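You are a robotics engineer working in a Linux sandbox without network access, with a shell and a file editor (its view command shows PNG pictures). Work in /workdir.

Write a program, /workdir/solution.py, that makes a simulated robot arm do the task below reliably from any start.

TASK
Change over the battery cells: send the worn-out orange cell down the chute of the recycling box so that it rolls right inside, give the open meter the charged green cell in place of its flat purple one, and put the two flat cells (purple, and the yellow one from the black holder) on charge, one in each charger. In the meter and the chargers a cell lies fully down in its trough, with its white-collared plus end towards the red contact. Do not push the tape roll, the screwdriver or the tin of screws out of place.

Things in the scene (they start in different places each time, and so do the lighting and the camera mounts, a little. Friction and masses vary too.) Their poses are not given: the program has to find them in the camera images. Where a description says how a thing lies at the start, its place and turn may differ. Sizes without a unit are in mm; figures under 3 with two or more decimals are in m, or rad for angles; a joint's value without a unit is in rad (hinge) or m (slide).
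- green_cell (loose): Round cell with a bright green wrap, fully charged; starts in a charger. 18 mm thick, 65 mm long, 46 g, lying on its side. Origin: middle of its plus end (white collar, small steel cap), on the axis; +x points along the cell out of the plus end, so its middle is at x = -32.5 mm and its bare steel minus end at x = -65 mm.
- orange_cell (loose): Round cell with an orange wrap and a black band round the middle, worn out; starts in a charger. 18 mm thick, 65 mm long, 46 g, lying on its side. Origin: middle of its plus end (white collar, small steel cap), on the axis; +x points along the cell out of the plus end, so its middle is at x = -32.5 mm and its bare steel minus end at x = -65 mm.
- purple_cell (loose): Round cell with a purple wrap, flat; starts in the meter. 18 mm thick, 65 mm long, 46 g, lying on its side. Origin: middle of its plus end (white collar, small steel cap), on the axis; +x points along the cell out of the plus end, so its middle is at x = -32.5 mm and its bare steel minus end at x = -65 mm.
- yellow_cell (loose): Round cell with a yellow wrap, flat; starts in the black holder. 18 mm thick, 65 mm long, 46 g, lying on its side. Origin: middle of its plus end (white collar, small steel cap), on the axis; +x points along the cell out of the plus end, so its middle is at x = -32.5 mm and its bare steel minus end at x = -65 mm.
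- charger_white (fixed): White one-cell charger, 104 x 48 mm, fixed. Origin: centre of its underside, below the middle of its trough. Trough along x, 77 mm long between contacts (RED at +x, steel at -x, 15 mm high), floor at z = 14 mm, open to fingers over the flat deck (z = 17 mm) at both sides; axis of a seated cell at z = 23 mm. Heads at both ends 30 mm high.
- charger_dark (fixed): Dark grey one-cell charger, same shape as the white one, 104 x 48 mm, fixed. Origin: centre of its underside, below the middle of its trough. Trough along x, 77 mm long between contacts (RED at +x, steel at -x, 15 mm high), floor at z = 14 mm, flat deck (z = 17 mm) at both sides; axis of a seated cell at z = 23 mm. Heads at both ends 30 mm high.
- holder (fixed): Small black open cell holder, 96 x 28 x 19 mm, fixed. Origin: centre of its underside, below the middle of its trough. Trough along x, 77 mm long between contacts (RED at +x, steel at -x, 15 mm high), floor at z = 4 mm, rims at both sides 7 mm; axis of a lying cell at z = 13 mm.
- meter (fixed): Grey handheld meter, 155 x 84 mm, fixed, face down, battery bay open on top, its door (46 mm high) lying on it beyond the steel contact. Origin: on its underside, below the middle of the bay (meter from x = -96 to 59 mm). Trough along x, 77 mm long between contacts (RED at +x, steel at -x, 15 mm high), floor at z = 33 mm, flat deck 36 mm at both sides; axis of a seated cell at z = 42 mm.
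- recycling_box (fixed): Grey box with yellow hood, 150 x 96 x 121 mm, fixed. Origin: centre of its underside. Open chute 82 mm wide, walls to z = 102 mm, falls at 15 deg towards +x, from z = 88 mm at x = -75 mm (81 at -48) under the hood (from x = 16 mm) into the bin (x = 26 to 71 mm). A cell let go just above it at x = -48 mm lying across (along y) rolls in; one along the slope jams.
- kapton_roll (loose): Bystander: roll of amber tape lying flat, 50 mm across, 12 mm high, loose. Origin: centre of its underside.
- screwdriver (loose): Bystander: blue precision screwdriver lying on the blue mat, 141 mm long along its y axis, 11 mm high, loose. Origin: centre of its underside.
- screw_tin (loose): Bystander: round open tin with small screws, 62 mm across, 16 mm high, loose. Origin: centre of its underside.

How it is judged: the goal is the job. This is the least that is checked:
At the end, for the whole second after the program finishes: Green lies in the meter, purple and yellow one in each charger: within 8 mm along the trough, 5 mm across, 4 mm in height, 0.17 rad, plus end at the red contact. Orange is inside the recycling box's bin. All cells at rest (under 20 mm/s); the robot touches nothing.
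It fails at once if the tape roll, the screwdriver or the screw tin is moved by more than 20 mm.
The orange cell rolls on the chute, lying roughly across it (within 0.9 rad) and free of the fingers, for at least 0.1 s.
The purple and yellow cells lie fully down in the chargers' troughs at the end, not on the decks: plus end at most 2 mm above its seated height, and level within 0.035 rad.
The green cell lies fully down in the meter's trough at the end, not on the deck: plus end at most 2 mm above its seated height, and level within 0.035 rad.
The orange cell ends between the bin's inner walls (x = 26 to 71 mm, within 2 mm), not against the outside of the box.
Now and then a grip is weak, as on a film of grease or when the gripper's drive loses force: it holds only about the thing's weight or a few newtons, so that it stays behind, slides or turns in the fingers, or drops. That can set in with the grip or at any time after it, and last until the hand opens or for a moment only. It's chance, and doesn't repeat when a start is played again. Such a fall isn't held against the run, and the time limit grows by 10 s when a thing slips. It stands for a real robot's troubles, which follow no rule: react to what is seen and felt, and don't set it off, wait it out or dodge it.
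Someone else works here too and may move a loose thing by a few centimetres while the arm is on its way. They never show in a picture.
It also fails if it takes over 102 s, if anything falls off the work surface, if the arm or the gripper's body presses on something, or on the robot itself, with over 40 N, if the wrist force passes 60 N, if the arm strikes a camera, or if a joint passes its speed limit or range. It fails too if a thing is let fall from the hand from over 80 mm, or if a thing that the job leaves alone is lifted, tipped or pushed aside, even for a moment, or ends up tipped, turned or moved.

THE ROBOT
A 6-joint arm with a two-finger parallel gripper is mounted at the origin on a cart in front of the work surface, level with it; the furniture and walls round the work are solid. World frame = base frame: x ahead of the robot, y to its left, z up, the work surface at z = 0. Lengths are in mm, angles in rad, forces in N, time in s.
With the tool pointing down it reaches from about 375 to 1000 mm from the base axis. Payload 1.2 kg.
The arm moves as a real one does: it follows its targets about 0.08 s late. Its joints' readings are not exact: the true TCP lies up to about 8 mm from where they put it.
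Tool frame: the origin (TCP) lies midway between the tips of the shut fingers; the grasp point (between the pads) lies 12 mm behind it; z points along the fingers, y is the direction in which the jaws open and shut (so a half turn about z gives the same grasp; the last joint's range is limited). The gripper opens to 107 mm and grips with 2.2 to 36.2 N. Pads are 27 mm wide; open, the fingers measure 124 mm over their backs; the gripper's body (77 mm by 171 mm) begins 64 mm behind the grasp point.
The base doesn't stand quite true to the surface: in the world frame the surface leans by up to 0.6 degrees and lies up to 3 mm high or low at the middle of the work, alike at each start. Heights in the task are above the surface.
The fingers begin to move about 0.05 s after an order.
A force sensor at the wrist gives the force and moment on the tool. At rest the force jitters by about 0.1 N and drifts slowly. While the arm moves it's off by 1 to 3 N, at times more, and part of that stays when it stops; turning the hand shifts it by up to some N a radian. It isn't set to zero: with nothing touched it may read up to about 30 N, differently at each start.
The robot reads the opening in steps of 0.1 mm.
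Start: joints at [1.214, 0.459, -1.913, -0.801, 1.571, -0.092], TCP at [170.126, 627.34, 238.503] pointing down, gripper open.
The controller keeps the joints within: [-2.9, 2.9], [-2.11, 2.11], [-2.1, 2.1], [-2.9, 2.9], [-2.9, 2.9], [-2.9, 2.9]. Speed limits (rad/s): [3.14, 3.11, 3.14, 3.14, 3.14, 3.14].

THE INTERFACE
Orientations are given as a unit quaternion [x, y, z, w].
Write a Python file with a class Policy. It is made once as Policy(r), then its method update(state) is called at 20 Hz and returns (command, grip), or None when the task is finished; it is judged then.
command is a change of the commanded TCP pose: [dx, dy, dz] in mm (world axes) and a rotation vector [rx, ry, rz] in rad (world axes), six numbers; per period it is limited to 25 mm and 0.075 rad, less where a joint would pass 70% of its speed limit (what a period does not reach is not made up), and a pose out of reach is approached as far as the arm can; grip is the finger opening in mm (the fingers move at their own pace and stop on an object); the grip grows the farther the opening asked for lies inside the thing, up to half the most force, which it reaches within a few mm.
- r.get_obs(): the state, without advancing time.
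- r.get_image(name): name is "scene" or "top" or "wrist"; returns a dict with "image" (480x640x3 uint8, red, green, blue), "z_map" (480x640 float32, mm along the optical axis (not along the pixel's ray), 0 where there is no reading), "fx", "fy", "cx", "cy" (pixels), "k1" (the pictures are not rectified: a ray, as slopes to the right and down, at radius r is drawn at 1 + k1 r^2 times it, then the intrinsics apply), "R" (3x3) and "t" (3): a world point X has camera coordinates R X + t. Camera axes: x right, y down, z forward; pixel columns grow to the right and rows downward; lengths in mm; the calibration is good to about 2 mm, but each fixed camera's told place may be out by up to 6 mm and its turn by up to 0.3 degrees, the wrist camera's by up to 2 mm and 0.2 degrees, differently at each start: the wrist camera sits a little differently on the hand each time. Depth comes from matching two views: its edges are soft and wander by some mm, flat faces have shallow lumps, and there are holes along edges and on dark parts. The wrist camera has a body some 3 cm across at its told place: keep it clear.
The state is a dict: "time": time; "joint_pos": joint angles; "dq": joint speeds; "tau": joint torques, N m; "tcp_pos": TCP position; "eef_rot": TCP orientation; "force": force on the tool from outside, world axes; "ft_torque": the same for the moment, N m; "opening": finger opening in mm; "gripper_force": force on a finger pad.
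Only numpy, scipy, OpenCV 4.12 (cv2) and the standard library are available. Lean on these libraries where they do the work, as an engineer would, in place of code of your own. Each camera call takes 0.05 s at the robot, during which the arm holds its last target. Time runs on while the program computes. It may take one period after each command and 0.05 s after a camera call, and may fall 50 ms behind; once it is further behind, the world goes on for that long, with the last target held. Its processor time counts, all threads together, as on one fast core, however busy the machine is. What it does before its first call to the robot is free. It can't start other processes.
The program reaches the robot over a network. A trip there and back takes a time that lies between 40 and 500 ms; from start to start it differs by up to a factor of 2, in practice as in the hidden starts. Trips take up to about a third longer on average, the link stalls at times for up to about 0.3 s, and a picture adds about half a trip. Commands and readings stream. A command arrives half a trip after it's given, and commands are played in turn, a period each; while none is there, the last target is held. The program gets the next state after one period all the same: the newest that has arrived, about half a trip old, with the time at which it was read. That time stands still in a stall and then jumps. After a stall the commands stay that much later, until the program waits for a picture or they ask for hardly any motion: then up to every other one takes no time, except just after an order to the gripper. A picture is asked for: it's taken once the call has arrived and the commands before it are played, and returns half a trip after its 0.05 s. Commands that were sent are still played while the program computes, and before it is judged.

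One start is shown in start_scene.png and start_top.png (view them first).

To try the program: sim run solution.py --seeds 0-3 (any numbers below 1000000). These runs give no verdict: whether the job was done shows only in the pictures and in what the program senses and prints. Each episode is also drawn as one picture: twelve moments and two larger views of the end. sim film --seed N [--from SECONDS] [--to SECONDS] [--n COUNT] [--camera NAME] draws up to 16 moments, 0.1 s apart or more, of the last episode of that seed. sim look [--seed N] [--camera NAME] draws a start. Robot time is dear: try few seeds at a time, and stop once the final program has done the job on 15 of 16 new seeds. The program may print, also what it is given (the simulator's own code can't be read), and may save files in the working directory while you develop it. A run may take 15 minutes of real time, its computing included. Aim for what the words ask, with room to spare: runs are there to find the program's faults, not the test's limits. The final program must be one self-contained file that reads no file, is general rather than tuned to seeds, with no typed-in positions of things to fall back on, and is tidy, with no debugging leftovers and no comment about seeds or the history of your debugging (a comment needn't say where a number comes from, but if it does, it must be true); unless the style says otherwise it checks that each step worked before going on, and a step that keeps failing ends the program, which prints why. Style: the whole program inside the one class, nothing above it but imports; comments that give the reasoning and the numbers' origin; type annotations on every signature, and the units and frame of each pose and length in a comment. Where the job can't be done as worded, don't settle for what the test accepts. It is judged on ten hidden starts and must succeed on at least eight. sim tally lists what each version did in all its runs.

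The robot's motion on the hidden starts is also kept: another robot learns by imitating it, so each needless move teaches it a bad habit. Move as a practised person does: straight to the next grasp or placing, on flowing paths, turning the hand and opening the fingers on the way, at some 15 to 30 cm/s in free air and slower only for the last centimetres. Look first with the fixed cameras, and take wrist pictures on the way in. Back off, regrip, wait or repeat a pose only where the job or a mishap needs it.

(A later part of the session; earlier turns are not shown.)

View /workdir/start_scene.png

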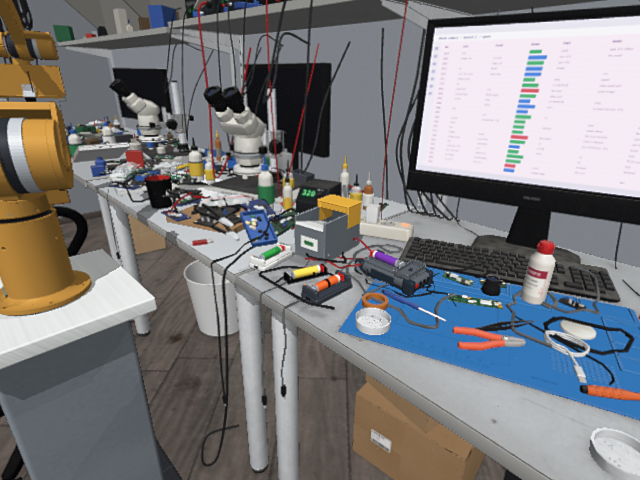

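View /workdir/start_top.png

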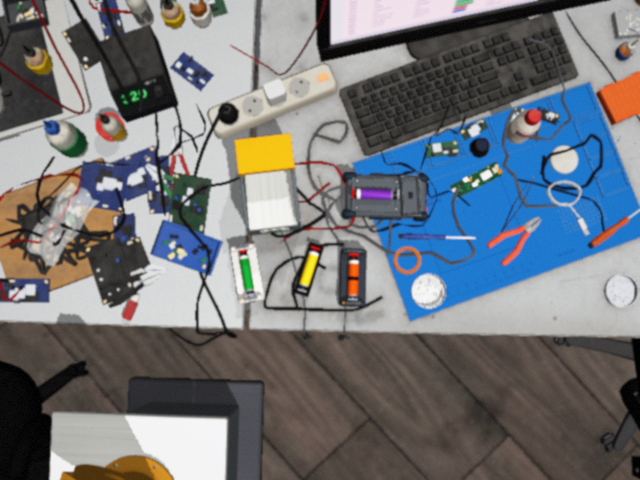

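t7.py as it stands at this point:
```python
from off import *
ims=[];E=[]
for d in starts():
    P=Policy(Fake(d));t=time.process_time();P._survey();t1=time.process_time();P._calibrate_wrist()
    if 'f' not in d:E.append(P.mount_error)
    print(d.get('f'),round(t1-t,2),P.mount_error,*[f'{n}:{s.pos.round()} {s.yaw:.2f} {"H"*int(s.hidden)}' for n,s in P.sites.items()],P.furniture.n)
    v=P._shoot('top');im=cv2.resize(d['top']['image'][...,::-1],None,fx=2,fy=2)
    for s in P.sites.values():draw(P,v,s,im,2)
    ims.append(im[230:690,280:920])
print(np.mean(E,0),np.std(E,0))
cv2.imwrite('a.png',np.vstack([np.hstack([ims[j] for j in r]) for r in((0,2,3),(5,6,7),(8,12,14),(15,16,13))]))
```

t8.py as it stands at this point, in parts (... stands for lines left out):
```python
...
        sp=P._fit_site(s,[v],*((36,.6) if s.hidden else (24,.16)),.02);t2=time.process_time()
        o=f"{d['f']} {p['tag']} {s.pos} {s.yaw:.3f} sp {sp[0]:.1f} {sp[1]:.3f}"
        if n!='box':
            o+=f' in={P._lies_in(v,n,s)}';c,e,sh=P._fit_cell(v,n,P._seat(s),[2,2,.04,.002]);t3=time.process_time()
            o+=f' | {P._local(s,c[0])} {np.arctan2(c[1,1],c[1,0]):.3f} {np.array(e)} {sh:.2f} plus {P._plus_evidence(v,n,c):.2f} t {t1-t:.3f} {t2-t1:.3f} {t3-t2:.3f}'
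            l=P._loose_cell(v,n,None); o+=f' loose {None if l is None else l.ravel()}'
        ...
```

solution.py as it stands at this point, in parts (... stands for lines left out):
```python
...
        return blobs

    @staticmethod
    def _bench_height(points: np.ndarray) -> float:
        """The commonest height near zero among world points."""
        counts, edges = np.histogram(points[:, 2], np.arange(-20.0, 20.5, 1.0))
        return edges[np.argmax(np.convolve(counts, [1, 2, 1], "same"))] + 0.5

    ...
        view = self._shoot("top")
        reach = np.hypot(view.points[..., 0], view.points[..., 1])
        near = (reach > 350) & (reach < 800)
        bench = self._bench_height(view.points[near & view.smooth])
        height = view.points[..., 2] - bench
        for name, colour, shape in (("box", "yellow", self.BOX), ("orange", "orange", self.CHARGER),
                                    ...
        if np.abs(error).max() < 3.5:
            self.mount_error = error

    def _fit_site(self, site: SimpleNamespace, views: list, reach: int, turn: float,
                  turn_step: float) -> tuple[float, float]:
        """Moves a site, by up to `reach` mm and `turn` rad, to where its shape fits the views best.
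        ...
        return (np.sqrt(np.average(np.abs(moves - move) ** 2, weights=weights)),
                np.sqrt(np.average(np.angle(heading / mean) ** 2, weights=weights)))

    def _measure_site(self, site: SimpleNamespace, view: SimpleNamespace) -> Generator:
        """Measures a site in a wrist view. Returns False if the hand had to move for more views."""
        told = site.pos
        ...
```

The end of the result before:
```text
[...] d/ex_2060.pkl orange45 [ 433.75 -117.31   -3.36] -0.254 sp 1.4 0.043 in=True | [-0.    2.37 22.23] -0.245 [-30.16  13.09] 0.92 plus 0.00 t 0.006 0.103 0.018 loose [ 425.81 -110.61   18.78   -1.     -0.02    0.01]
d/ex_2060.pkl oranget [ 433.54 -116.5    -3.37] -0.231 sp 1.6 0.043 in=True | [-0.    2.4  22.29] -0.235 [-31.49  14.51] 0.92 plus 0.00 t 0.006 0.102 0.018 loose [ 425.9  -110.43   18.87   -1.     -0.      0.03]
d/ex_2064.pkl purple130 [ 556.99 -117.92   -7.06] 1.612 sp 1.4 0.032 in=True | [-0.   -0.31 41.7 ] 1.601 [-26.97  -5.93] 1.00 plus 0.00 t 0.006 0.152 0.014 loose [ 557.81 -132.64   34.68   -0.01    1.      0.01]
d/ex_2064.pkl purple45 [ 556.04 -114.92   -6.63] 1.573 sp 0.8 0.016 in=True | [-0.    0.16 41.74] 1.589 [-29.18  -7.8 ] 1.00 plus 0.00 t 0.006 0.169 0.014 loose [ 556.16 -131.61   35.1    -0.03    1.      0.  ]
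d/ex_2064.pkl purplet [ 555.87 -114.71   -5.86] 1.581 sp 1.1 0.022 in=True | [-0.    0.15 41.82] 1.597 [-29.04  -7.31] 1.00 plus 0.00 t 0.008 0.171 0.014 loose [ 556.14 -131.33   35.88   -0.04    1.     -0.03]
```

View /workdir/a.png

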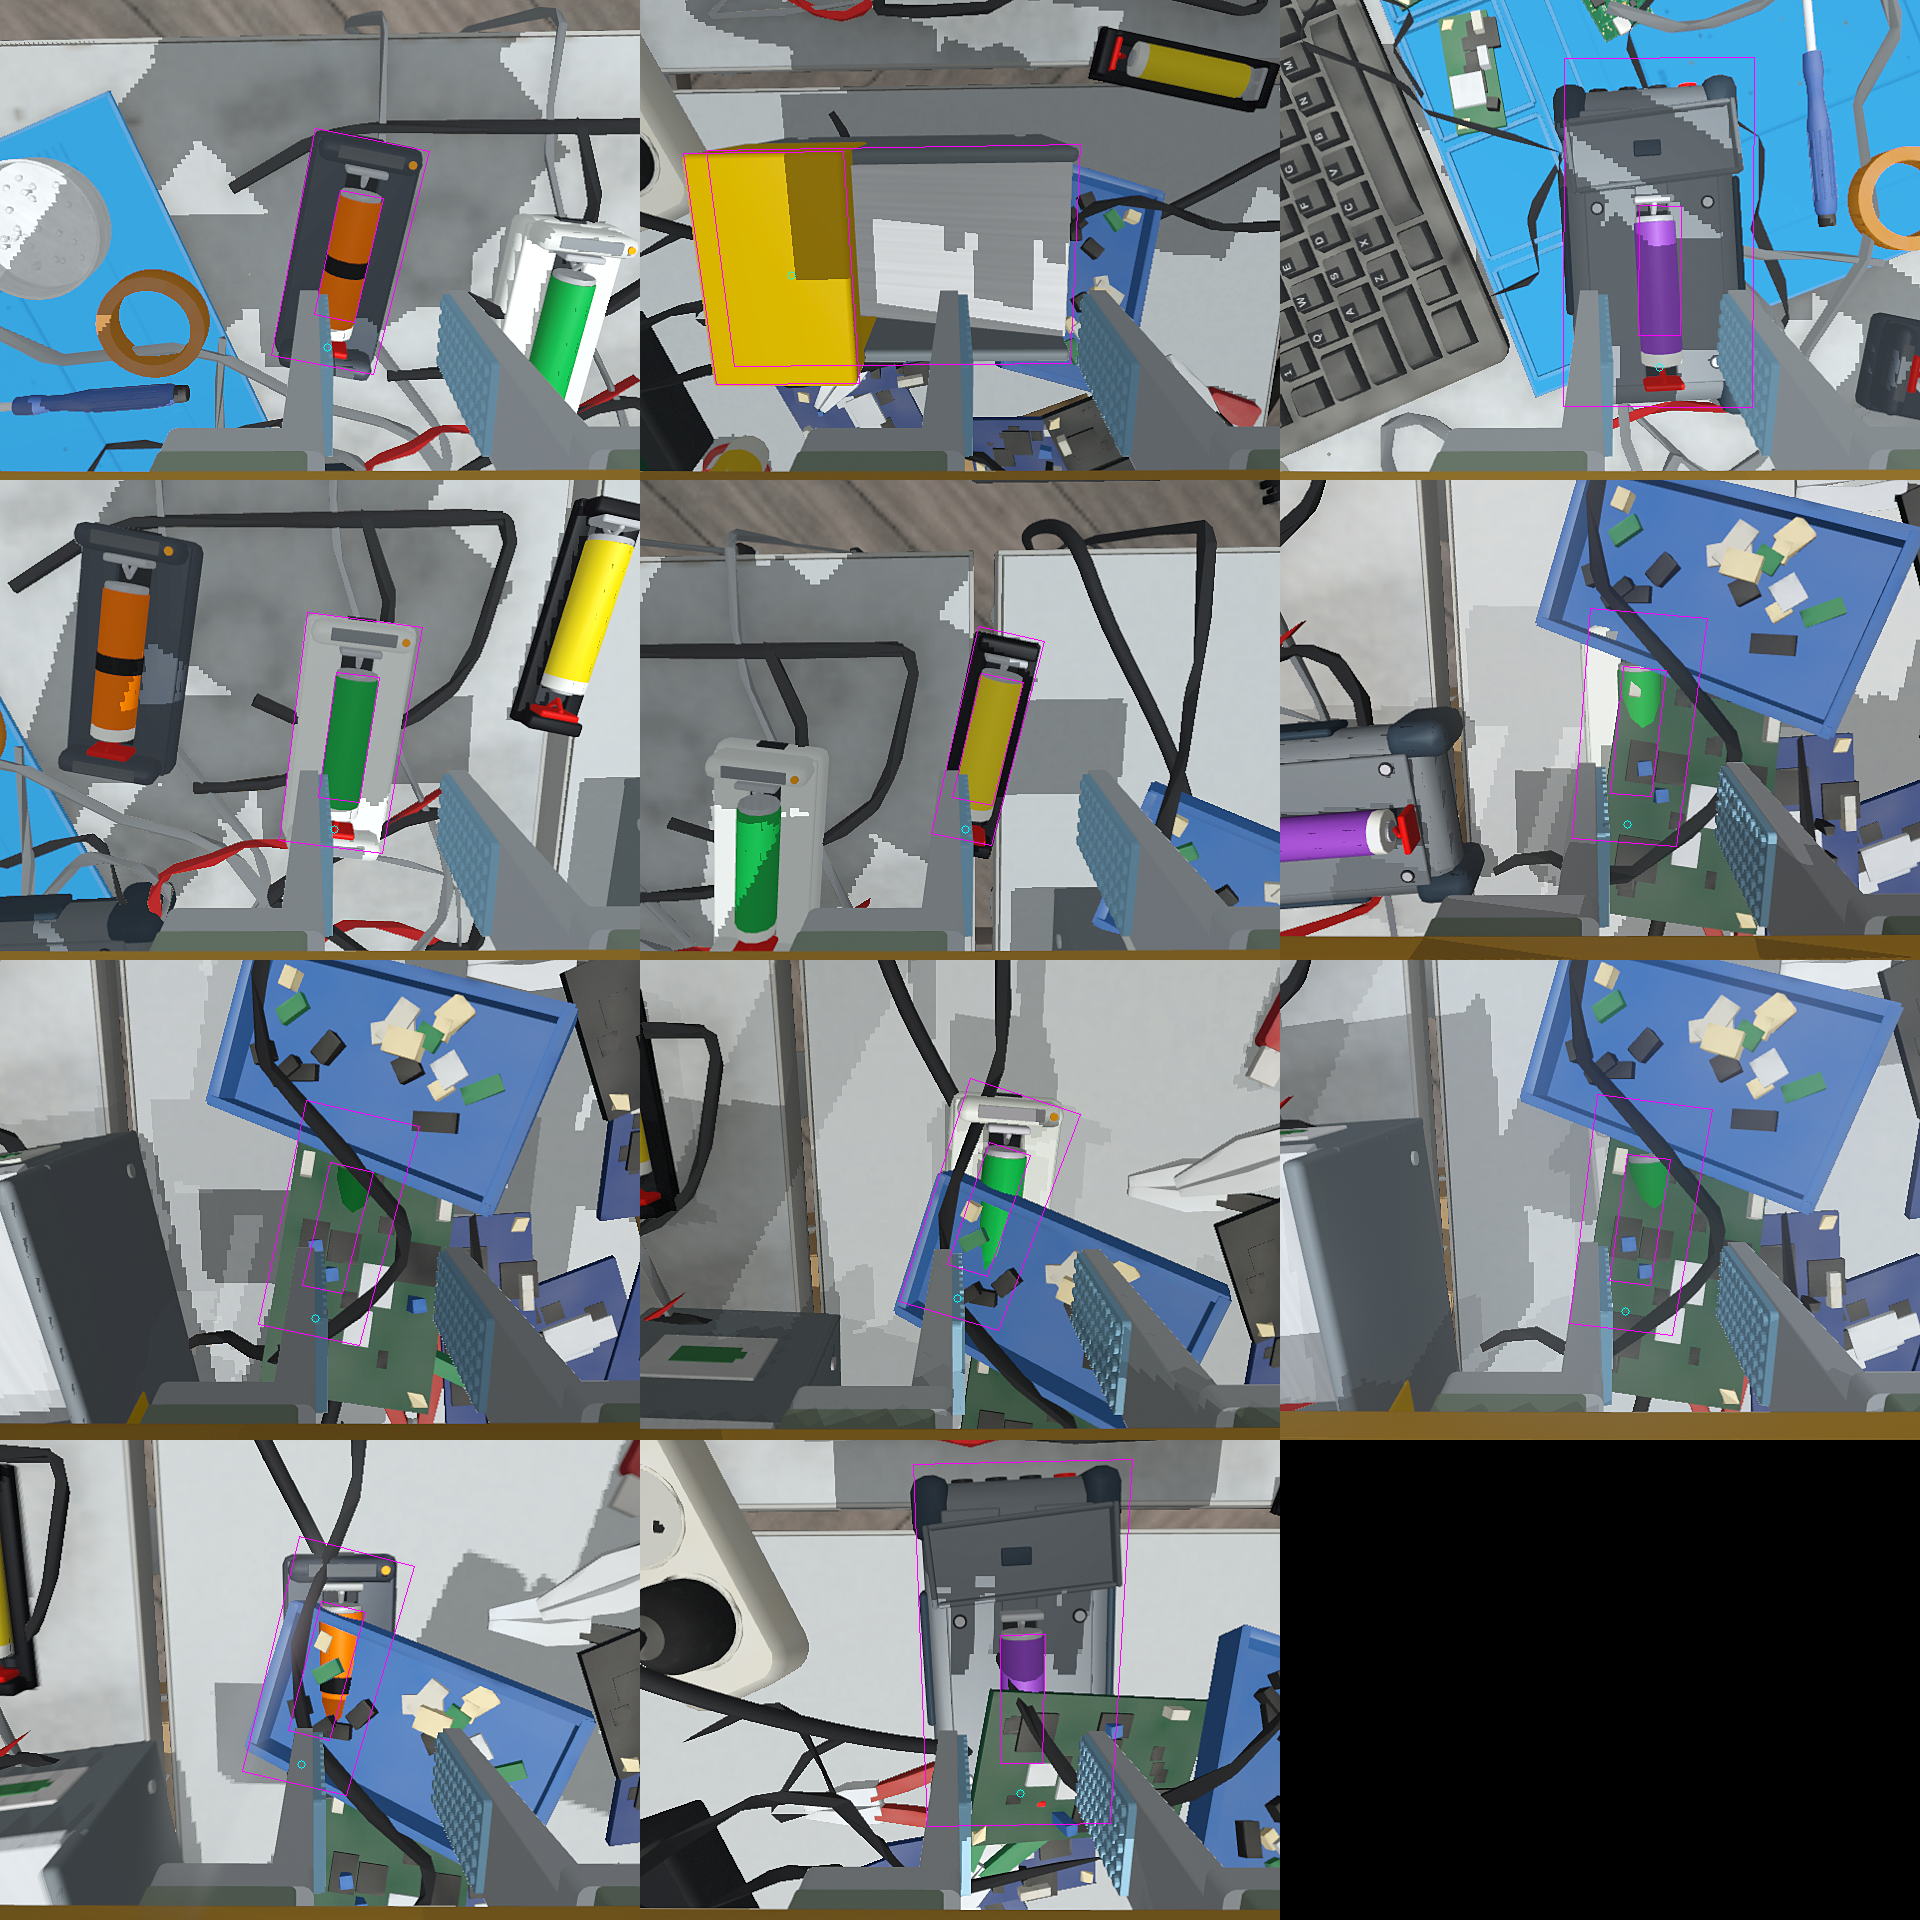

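```bash
cd /workdir; cat > ed.py <<'E'
class Ed:
    def __enter__(s): s.s=open('/workdir/solution.py').read(); return s
    def __call__(s,a,b):
        assert s.s.count(a)==1,(s.s.count(a),a); s.s=s.s.replace(a,b)
    def between(s,a,b,new):
        assert s.s.count(a)==1,(s.s.count(a),a)
        i=s.s.index(a); j=s.s.index(b,i); s.s=s.s[:i]+new+s.s[j:]
    def __exit__(s,t,*a):
        if t is None: open('/workdir/solution.py','w').write(s.s)
E
python3 - <<'E'
from ed import Ed
with Ed() as rep:
    rep.between("    def _fit_site(","    def _measure_site(",'''    def _evidence(self, site: SimpleNamespace, view: SimpleNamespace, step: int,
                  half: int) -> tuple[np.ndarray, float]:
        """A view as a map round a site (world axes, `step` mm a spot, 2 * half spots wide).

        There is a layer for each height of the site's flats, one for its paint and one for the
        red contact: how much each spot speaks for that being there. A level spot at the proper
        height does, and one seen lower speaks against it. One seen higher says nothing, for
        boards and cables lie over some sites. Also returns the height of the site's underside.
        """
        *_, low, top = site.shape.paint
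        slack = 3.0 if view.close else 7.0  # error of a height
        spot = (view.points[..., :2] - site.pos[:2].astype(np.float32)) / step + half
        keep = (view.smooth & (cv2.inRange(spot, (0, 0), (2 * half - 0.01,) * 2) > 0)
                & (view.points[..., 2] < site.pos[2] + top + 25))
        z, painted = view.points[..., 2][keep], self._mask(view, site.colour)[keep]
        base = self._bench_height(z[::4])
        level = np.ones(len(z))
        if view.close:
            # A mat makes the bench look 3 mm higher than it is, so go by the paint's crest if it is there.
            crest = z[painted & (z > base + low - slack) & (z < base + top + slack)]
            if len(crest) > 200 and abs(np.percentile(crest, 85) - top - base) < 4.5:
                base = np.percentile(crest, 85) - top
            heights = cv2.GaussianBlur(view.points[..., 2], (0, 0), 2.0)
            rise = np.hypot(cv2.Sobel(heights, -1, 1, 0)[keep], cv2.Sobel(heights, -1, 0, 1)[keep]) / 8
            steepest = 0.35 if site.shape is self.BOX else 0.16  # the chute slopes by 0.27
            level = rise < steepest * view.shot["z_map"][keep] / view.shot["fx"]
        hue, saturation, _ = view.hsv[keep].T
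        maps = np.full((2 * half, 2 * half, 4), np.nan, np.float32)
        column, row = spot[keep].astype(int).T
        maps[row, column] = np.column_stack([z - base, level, painted, ((hue < 5) | (hue > 173)) & (saturation > 140)])
        z, (level, painted, red) = maps[..., 0], np.moveaxis(maps[..., 1:] > 0, -1, 0)
        # Bare bench is everywhere, so seeing it where it should be counts for little.
        layers = [1.0 * (level & (abs(z - height) < slack)) - 1.5 * (z < height - slack) if height else
                  0.3 * (abs(z) < slack + 3) - 0.1 * (z > slack + 3) for height in self._levels(site)]
        raised = (z > low - 2 * slack) & (z < top + 2 * slack)
        layers.append(np.where(painted & raised, 4.0, -2.0 * (z < low - slack + 2) - 0.5 * (z < top - 1)))
        layers.append(3.0 * (red & raised))
        return np.dstack(layers).astype(np.float32), base

    @staticmethod
    def _levels(site: SimpleNamespace) -> list[int]:
        return sorted({flat[4] for flat in site.shape.flats})

    def _fit_site(self, site: SimpleNamespace, views: list, reach: int, turn: float,
                  turn_step: float) -> tuple[float, float]:
        """Moves a site, by up to `reach` mm and `turn` rad, to where its shape fits the views best.

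        Returns how uncertain the fit is, in mm and rad.
        """
        step, doubt = (1, 30.0) if views[0].close else (2, 60.0)  # mm; mm^2 of evidence that is chance
        x0, x1, y1, *_ = site.shape.paint
        # Rectangles x0, x1, y0, y1 in the site's frame, their layer of evidence and its sign.
        patches = [(*flat[:4], self._levels(site).index(flat[4]), 1) for flat in site.shape.flats]
        patches.append((x0, x1, 0, y1, -2, 1))
        if site.shape.axis:
            patches += [(36, 44, 0, 10, -1, 1), (-44, -36, 0, 10, -1, -1)]  # red contact, steel contact
        long = (max(max(-patch[0], patch[1]) for patch in patches) + reach) // step
        wide = (max(patch[3] for patch in patches) + reach) // step
        half = int(np.hypot(long, wide)) + 1
        maps, bases = zip(*(self._evidence(site, view, step, half) for view in views))
        evidence = sum(maps)

        # For each yaw, an integral image gives the rectangles' sums for all shifts at once.
        yaws = site.yaw + np.arange(-turn, turn + 1e-6, turn_step)
        n = reach // step
        scores = np.zeros((len(yaws), 2 * n + 1, 2 * n + 1), np.float32)
        for score, yaw in zip(scores, yaws):
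            axes = np.array([[np.cos(yaw), -np.sin(yaw)], [np.sin(yaw), np.cos(yaw)]])
            warp = np.column_stack([axes, half - 0.5 - axes @ [long - 0.5, wide - 0.5]])
            sums = cv2.integral(cv2.warpAffine(evidence, warp, (2 * long, 2 * wide),
                                               flags=cv2.INTER_LINEAR | cv2.WARP_INVERSE_MAP), sdepth=cv2.CV_32F)
            for x0, x1, y0, y1, layer, sign in patches:
                edges = ((y1, 1), (-y1, -1)) + ((y0, -1), (-y0, 1)) * (y0 > 0)
                for (x, along), (y, over) in product(((x0, -1), (x1, 1)), edges):
                    row, column = wide + round(y / step), long + round(x / step)
                    score += sign * along * over * sums[row - n:row + n + 1, column - n:column + n + 1, layer]

        # The fit is the mean of the placings that are like the best one and nearly as good.
        loss = (scores.max() - scores) * step ** 2 / doubt
        which, row, column = np.nonzero(loss < 6)
        weights = np.exp(-loss[which, row, column])
        heading = np.exp(1j * yaws[which])
        moves = ((column - n) + 1j * (row - n)) * step * heading
        alike = weights * (np.abs(np.angle(heading / heading[np.argmax(weights)])) < 0.6)
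        move, mean = np.average(moves, weights=alike), np.average(heading, weights=alike)
        site.pos, site.yaw = np.r_[site.pos[:2] + [move.real, move.imag], bases[0]], float(np.angle(mean))
        return (np.sqrt(np.average(np.abs(moves - move) ** 2, weights=weights)),
                np.sqrt(np.average(np.angle(heading / mean) ** 2, weights=weights)))

''')
    rep('''    def _bench_height(points: np.ndarray) -> float:
        """The commonest height near zero among world points."""
        counts, edges = np.histogram(points[:, 2], np.arange(-20.0, 20.5, 1.0))''','''    def _bench_height(heights: np.ndarray) -> float:
        """The commonest of the heights (world frame) that are near zero."""
        counts, edges = np.histogram(heights, np.arange(-20.0, 20.5, 1.0))''')
    rep("self._bench_height(view.points[near & view.smooth])","self._bench_height(view.points[..., 2][near & view.smooth])")
E
sed -i 's/\[2,2,.04,.002\]/[2*sp[0],2,2*sp[1],.002]/' t8.py
OMP_NUM_THREADS=1 OPENBLAS_NUM_THREADS=1 python3 t8.py | grep -v held | cut -c1-170;  OMP_NUM_THREADS=1 python3 t7.py >t7.out; tail -20 t7.out; cp a.png b.png;  OMP_NUM_THREADS=1 python3 t8.py >/dev/null
```

View /workdir/a.png

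```text
d/ex_1962.pkl orange150 [ 402.12 -385.81   -4.08] -0.221 sp 0.7 0.019 in=True | [ 0.   -0.3  22.97] -0.217 [-29.33  25.8 ] 1.00 plus 0.64 t 0.007 0.040 0.026 loose [ 402.
d/ex_1962.pkl orange55m [ 401.81 -385.57   -3.93] -0.230 sp 0.7 0.018 in=True | [-0.   -0.3  22.99] -0.221 [-29.11  25.96] 1.00 plus 0.14 t 0.275 0.054 0.027 loose [ 401.
d/ex_1962.pkl orange55 [ 401.68 -385.65   -3.89] -0.228 sp 0.7 0.018 in=True | [-0.   -0.18 22.96] -0.220 [-29.01  26.08] 1.00 plus 0.22 t 0.010 0.040 0.017 loose [ 401.9
d/ex_1962.pkl hood150 [ 539.34 -111.69   -4.59] -0.019 sp 0.7 0.007
d/ex_1962.pkl purple150 [ 555.67 -434.17   -1.5 ] 1.458 sp 1.2 0.013 in=False | [-0.   -0.82 37.43] 1.603 [-29.38  25.78] 1.00 plus 0.25 t 0.007 0.074 0.029 loose [ 556.4
d/ex_1962.pkl purple55m [ 556.21 -435.26   -5.93] 1.603 sp 0.7 0.015 in=True | [-0.   -0.1  41.95] 1.605 [-28.49  26.72] 1.00 plus 0.26 t 0.010 0.106 0.022 loose [ 556.29
d/ex_1962.pkl purple55 [ 556.22 -435.4    -5.95] 1.596 sp 0.7 0.016 in=True | [ 0.   -0.09 42.  ] 1.605 [-28.35  26.82] 1.00 plus 0.24 t 0.102 0.186 0.023 loose [ 556.28 
d/ex_1962.pkl green150 [ 439.32 -293.03   -4.27] -0.150 sp 0.7 0.020 in=True | [-0.   -0.4  22.84] -0.148 [-29.15  25.81] 1.00 plus 0.63 t 0.008 0.040 0.030 loose [ 439.2
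d/ex_1962.pkl green55m [ 439.15 -293.05   -4.1 ] -0.167 sp 0.7 0.018 in=True | [ 0.  -0.3 23. ] -0.159 [-29.14  25.73] 1.00 plus 0.59 t 0.012 0.043 0.020 loose [ 439.12 -
d/ex_1962.pkl green55 [ 439.17 -293.03   -4.14] -0.157 sp 0.7 0.019 in=True | [-0.   -0.3  22.99] -0.158 [-29.24  25.78] 1.00 plus 0.60 t 0.008 0.052 0.025 loose [ 439.12
d/ex_1962.pkl yellow150 [ 388.34 -193.1    -3.71] -0.232 sp 0.8 0.027 in=True | [-0.   -0.2  12.95] -0.224 [-29.72  25.43] 1.00 plus 0.21 t 0.007 0.036 0.023 loose [ 387.
d/ex_1962.pkl yellow55m [ 387.87 -192.94   -3.57] -0.235 sp 0.8 0.024 in=True | [-0.    0.06 13.06] -0.225 [-29.42  25.51] 1.00 plus 0.15 t 0.008 0.040 0.020 loose [ 387.
d/ex_1962.pkl yellow55 [ 387.89 -193.01   -3.48] -0.234 sp 0.8 0.025 in=True | [ 0.    0.13 13.01] -0.226 [-29.49  25.53] 1.00 plus 0.25 t 0.008 0.042 0.022 loose [ 387.7
d/ex_2028.pkl green130 [ 502.13 -108.35   -5.31] -0.055 sp 7.7 0.086 in=True | [ 0.   -0.78 22.89] -0.058 [-22.35  -0.62] 1.00 plus 0.00 t 0.007 0.103 0.019 loose [ 488.6
d/ex_2028.pkl green45 [ 502.87 -107.25   -5.08] -0.049 sp 7.0 0.070 in=True | [-0.   -0.12 22.97] 0.068 [-22.88  -1.05] 1.00 plus 0.00 t 0.007 0.099 0.019 loose [ 489.01 
d/ex_2028.pkl greent [ 505.97 -106.69   -5.33] 0.030 sp 5.6 0.058 in=True | [ 0.    0.1  22.79] 0.039 [-25.66  -4.06] 1.00 plus 0.00 t 0.008 0.122 0.021 loose [ 488.94 -1
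d/ex_2030.pkl green130 [512.08 -96.48  -4.64] -0.206 sp 9.1 0.087 in=True | [-0.    1.75 22.66] -0.199 [-21.58  -6.54] 1.00 plus 0.00 t 0.007 0.116 0.018 loose [496.17 -9
d/ex_2030.pkl green45 [511.43 -95.94  -4.55] -0.194 sp 8.6 0.095 in=True | [-0.    2.07 22.79] -0.189 [-21.95  -5.93] 1.00 plus 0.00 t 0.010 0.140 0.025 loose [496.03 -90
d/ex_2030.pkl greent [511.59 -94.97  -4.34] -0.167 sp 10.0 0.116 in=True | [ 0.    0.02 22.76] -0.162 [-16.93  -5.96] 1.00 plus 0.00 t 0.008 0.106 0.017 loose [496.22 -94
d/ex_2031.pkl green130 [ 424.   -108.55   -5.24] -0.166 sp 2.6 0.101 in=True | [ 0.    1.26 22.96] -0.131 [-28.02  18.07] 1.00 plus 0.00 t 0.006 0.100 0.021 loose [ 417.4
d/ex_2031.pkl green45 [ 424.03 -106.91   -4.82] -0.124 sp 2.4 0.094 in=True | [ 0.    1.27 22.95] -0.072 [-27.99  18.4 ] 1.00 plus 0.00 t 0.008 0.101 0.019 loose [ 417.49
d/ex_2031.pkl greent [ 424.51 -106.71   -4.39] -0.133 sp 2.1 0.081 in=True | [-0.    0.82 22.83] -0.097 [-28.59  17.87] 1.00 plus 0.00 t 0.007 0.108 0.018 loose [ 417.48 
d/ex_2032.pkl green130 [507.19 -97.26  -3.95] -0.026 sp 10.4 0.172 in=True | [-0.   -0.56 22.97] -0.059 [-21.47  -4.42] 1.00 plus 0.00 t 0.011 0.102 0.017 loose [491.97 -
d/ex_2032.pkl green45 [508.49 -97.5   -4.29] -0.025 sp 8.8 0.108 in=True | [-0.    0.97 23.02] 0.036 [-22.84  -5.27] 1.00 plus 0.00 t 0.007 0.116 0.029 loose [492.56 -97.
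d/ex_2032.pkl greent [509.95 -96.12  -4.58] -0.027 sp 10.4 0.087 in=True | [ 0.   -0.99 22.91] -0.000 [-23.73  -6.6 ] 1.00 plus 0.00 t 0.007 0.206 0.020 loose [492.64 -97
d/ex_2060.pkl orange130 [ 434.65 -115.82   -3.88] -0.182 sp 2.6 0.103 in=True | [ 0.    5.52 22.65] 0.024 [-29.25  12.53] 1.00 plus 0.00 t 0.006 0.101 0.022 loose [ 425.4
d/ex_2060.pkl orange45 [ 434.7  -114.8    -4.13] -0.139 sp 2.5 0.100 in=True | [-0.    4.62 22.95] 0.029 [-28.66  13.22] 1.00 plus 0.00 t 0.008 0.117 0.025 loose [ 425.81
d/ex_2060.pkl oranget [ 434.86 -113.99   -3.86] -0.148 sp 2.6 0.099 in=True | [-0.    4.21 22.8 ] 0.033 [-28.92  13.74] 1.00 plus 0.00 t 0.007 0.108 0.022 loose [ 425.9  
d/ex_2064.pkl purple130 [ 556.92 -117.6    -7.4 ] 1.629 sp 1.6 0.043 in=True | [ 0.   -0.49 42.04] 1.595 [-27.32  -6.32] 1.00 plus 0.00 t 0.052 0.405 0.019 loose [ 557.81
d/ex_2064.pkl purple45 [ 555.36 -114.89   -6.84] 1.596 sp 1.0 0.029 in=True | [-0.   -0.28 41.93] 1.602 [-29.22  -7.79] 1.00 plus 0.00 t 0.007 0.509 0.023 loose [ 556.16 
d/ex_2064.pkl purplet [ 555.43 -114.11   -5.99] 1.604 sp 1.1 0.031 in=True | [ 0.   -0.09 41.94] 1.608 [-29.65  -7.98] 1.00 plus 0.00 t 0.009 0.519 0.019 loose [ 556.14 -
None 3.5 [0.47 1.09 0.3 ] box:[ 552. -215.    0.] -0.15  orange:[ 373. -381.    2.] -0.04  green:[ 399. -175.    2.] 0.24  purple:[ 549. -414.    2.] 1.58  yellow:[ 389. -286.    0.] 0.28  7710
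None 1.66 [ 0.95 -0.39 -0.08] box:[ 549. -111.    0.] -0.00  orange:[ 409. -383.    2.] -0.21  green:[ 444. -291.    2.] -0.10  purple:[ 563. -433.    4.] 1.61  yellow:[ 395. -190.    2.] -0.23  8298
None 1.12 [1.08 0.14 0.47] box:[ 563. -420.    6.] -0.10  orange:[ 400. -375.    6.] -0.22  green:[ 439. -277.    8.] -0.19  purple:[ 563. -115.    8.] 1.68 H yellow:[ 400. -192.    8.] -0.22  8079
None 1.47 [-1.64 -0.62 -1.28] box:[ 554. -421.   -2.] -0.11  orange:[ 401. -291.   -8.] -0.22  green:[ 412. -183.   -8.] -0.09  purple:[ 581. -122.   -8.] 1.70  yellow:[ 401. -373.   -6.] -0.10  7521
None 0.77 [-0.17  0.04  0.65] box:[ 558. -221.   -4.] -0.12  orange:[ 386. -367.   -4.] -0.17  green:[ 391. -197.   -4.] 0.01  purple:[ 557. -431.   -2.] 1.77  yellow:[ 372. -282.   -4.] -0.26  8821
None 1.34 [-1.37  0.14 -0.18] box:[ 550. -419.   -8.] 0.00  orange:[ 410. -188.  -10.] -0.17  green:[ 493. -283.   -8.] -0.21  purple:[ 549. -119.  -10.] 1.60 H yellow:[ 387. -343.  -10.] 0.02  8116
None 1.48 [-0.39 -0.32  2.57] box:[ 553. -417.   -2.] -0.06  orange:[ 382. -383.   -4.] -0.07  green:[ 404. -305.   -4.] -0.06  purple:[ 573. -127.   -4.] 1.71 H yellow:[ 404. -194.   -4.] 0.23  7957
None 0.95 [ 0.35  0.33 -0.73] box:[ 569. -213.   -8.] 0.14  orange:[ 407. -389.   -8.] 0.14  green:[486. -92.  -8.] 0.28 H purple:[ 558. -432.   -6.] 1.58  yellow:[ 406. -300.  -10.] 0.16  7241
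None 1.0 [ 0.34  0.56 -0.25] box:[ 562. -225.   -2.] -0.20  orange:[ 411. -138.   -2.] -0.02  green:[ 398. -318.   -2.] -0.00  purple:[ 554. -439.    2.] 1.65  yellow:[ 379. -392.   -0.] 0.14  7440
None 1.99 [-0.29 -0.81  0.1 ] box:[ 558. -420.    4.] 0.09  orange:[ 394. -286.    4.] 0.23  green:[ 390. -377.    4.] 0.14  purple:[ 576. -179.    0.] 1.68  yellow:[ 419. -191.    0.] -0.31  7923
d/ex_1808.pkl 0.92 [0.47 1.09 0.3 ] box:[ 569. -213.   -8.] 0.14  orange:[ 407. -389.   -8.] 0.14  green:[486. -92.  -8.] 0.28 H purple:[ 558. -432.   -6.] 1.58  yellow:[ 406. -300.  -10.] 0.16  7217
d/ex_1962.pkl 1.14 [0.47 1.09 0.3 ] box:[ 549. -111.    0.] -0.00  orange:[ 409. -383.    2.] -0.21  green:[ 444. -291.    2.] -0.10  purple:[ 563. -433.    4.] 1.61  yellow:[ 395. -190.    2.] -0.23  8298
d/ex_2028.pkl 1.16 [0.47 1.09 0.31] box:[ 565. -448.   -8.] -0.00  orange:[ 406. -330.  -12.] 0.12  green:[ 490. -107.  -12.] 0.21 H purple:[ 554. -240.  -12.] 1.63  yellow:[ 412. -403.  -10.] 0.20  8734
d/ex_2030.pkl 1.2 [0.47 1.09 0.3 ] box:[ 569. -213.   -8.] 0.14  orange:[ 407. -389.   -8.] 0.14  green:[486. -92.  -8.] 0.28 H purple:[ 558. -432.   -6.] 1.58  yellow:[ 406. -300.  -10.] 0.16  7217
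d/ex_2031.pkl 1.42 [0.47 1.09 0.3 ] box:[ 553. -224.  -12.] -0.04  orange:[ 384. -363.  -10.] 0.14  green:[ 420. -105.  -12.] -0.09 H purple:[ 552. -423.  -10.] 1.55  yellow:[ 375. -264.  -12.] 0.03  8370
d/ex_2032.pkl 1.54 [0.47 1.09 0.3 ] box:[ 561. -237.    4.] 0.05  orange:[ 405. -367.    6.] -0.07  green:[490. -98.   4.] 0.07 H purple:[ 562. -448.    8.] 1.71  yellow:[ 389. -291.    4.] -0.04  8258
d/ex_2060.pkl 1.35 [0.47 1.09 0.3 ] box:[ 563. -219.  -10.] 0.19  orange:[ 438. -102.  -10.] -0.17 H green:[ 393. -350.  -10.] -0.21  purple:[ 559. -420.   -8.] 1.58  yellow:[ 403. -250.  -10.] 0.02  8512
d/ex_2064.pkl 1.28 [0.47 1.09 0.3 ] box:[ 563. -420.    6.] -0.10  orange:[ 400. -375.    6.] -0.22  green:[ 439. -277.    8.] -0.19  purple:[ 563. -115.    8.] 1.68 H yellow:[ 400. -192.    8.] -0.22  8067
d/ex_2168.pkl 1.42 [0.47 1.09 0.3 ] box:[ 549. -111.    0.] -0.00  orange:[ 409. -383.    2.] -0.21  green:[ 444. -291.    2.] -0.10  purple:[ 563. -433.    4.] 1.61  yellow:[ 395. -190.    2.] -0.23  8298
[-0.07  0.02  0.16] [0.85 0.54 0.97]
```

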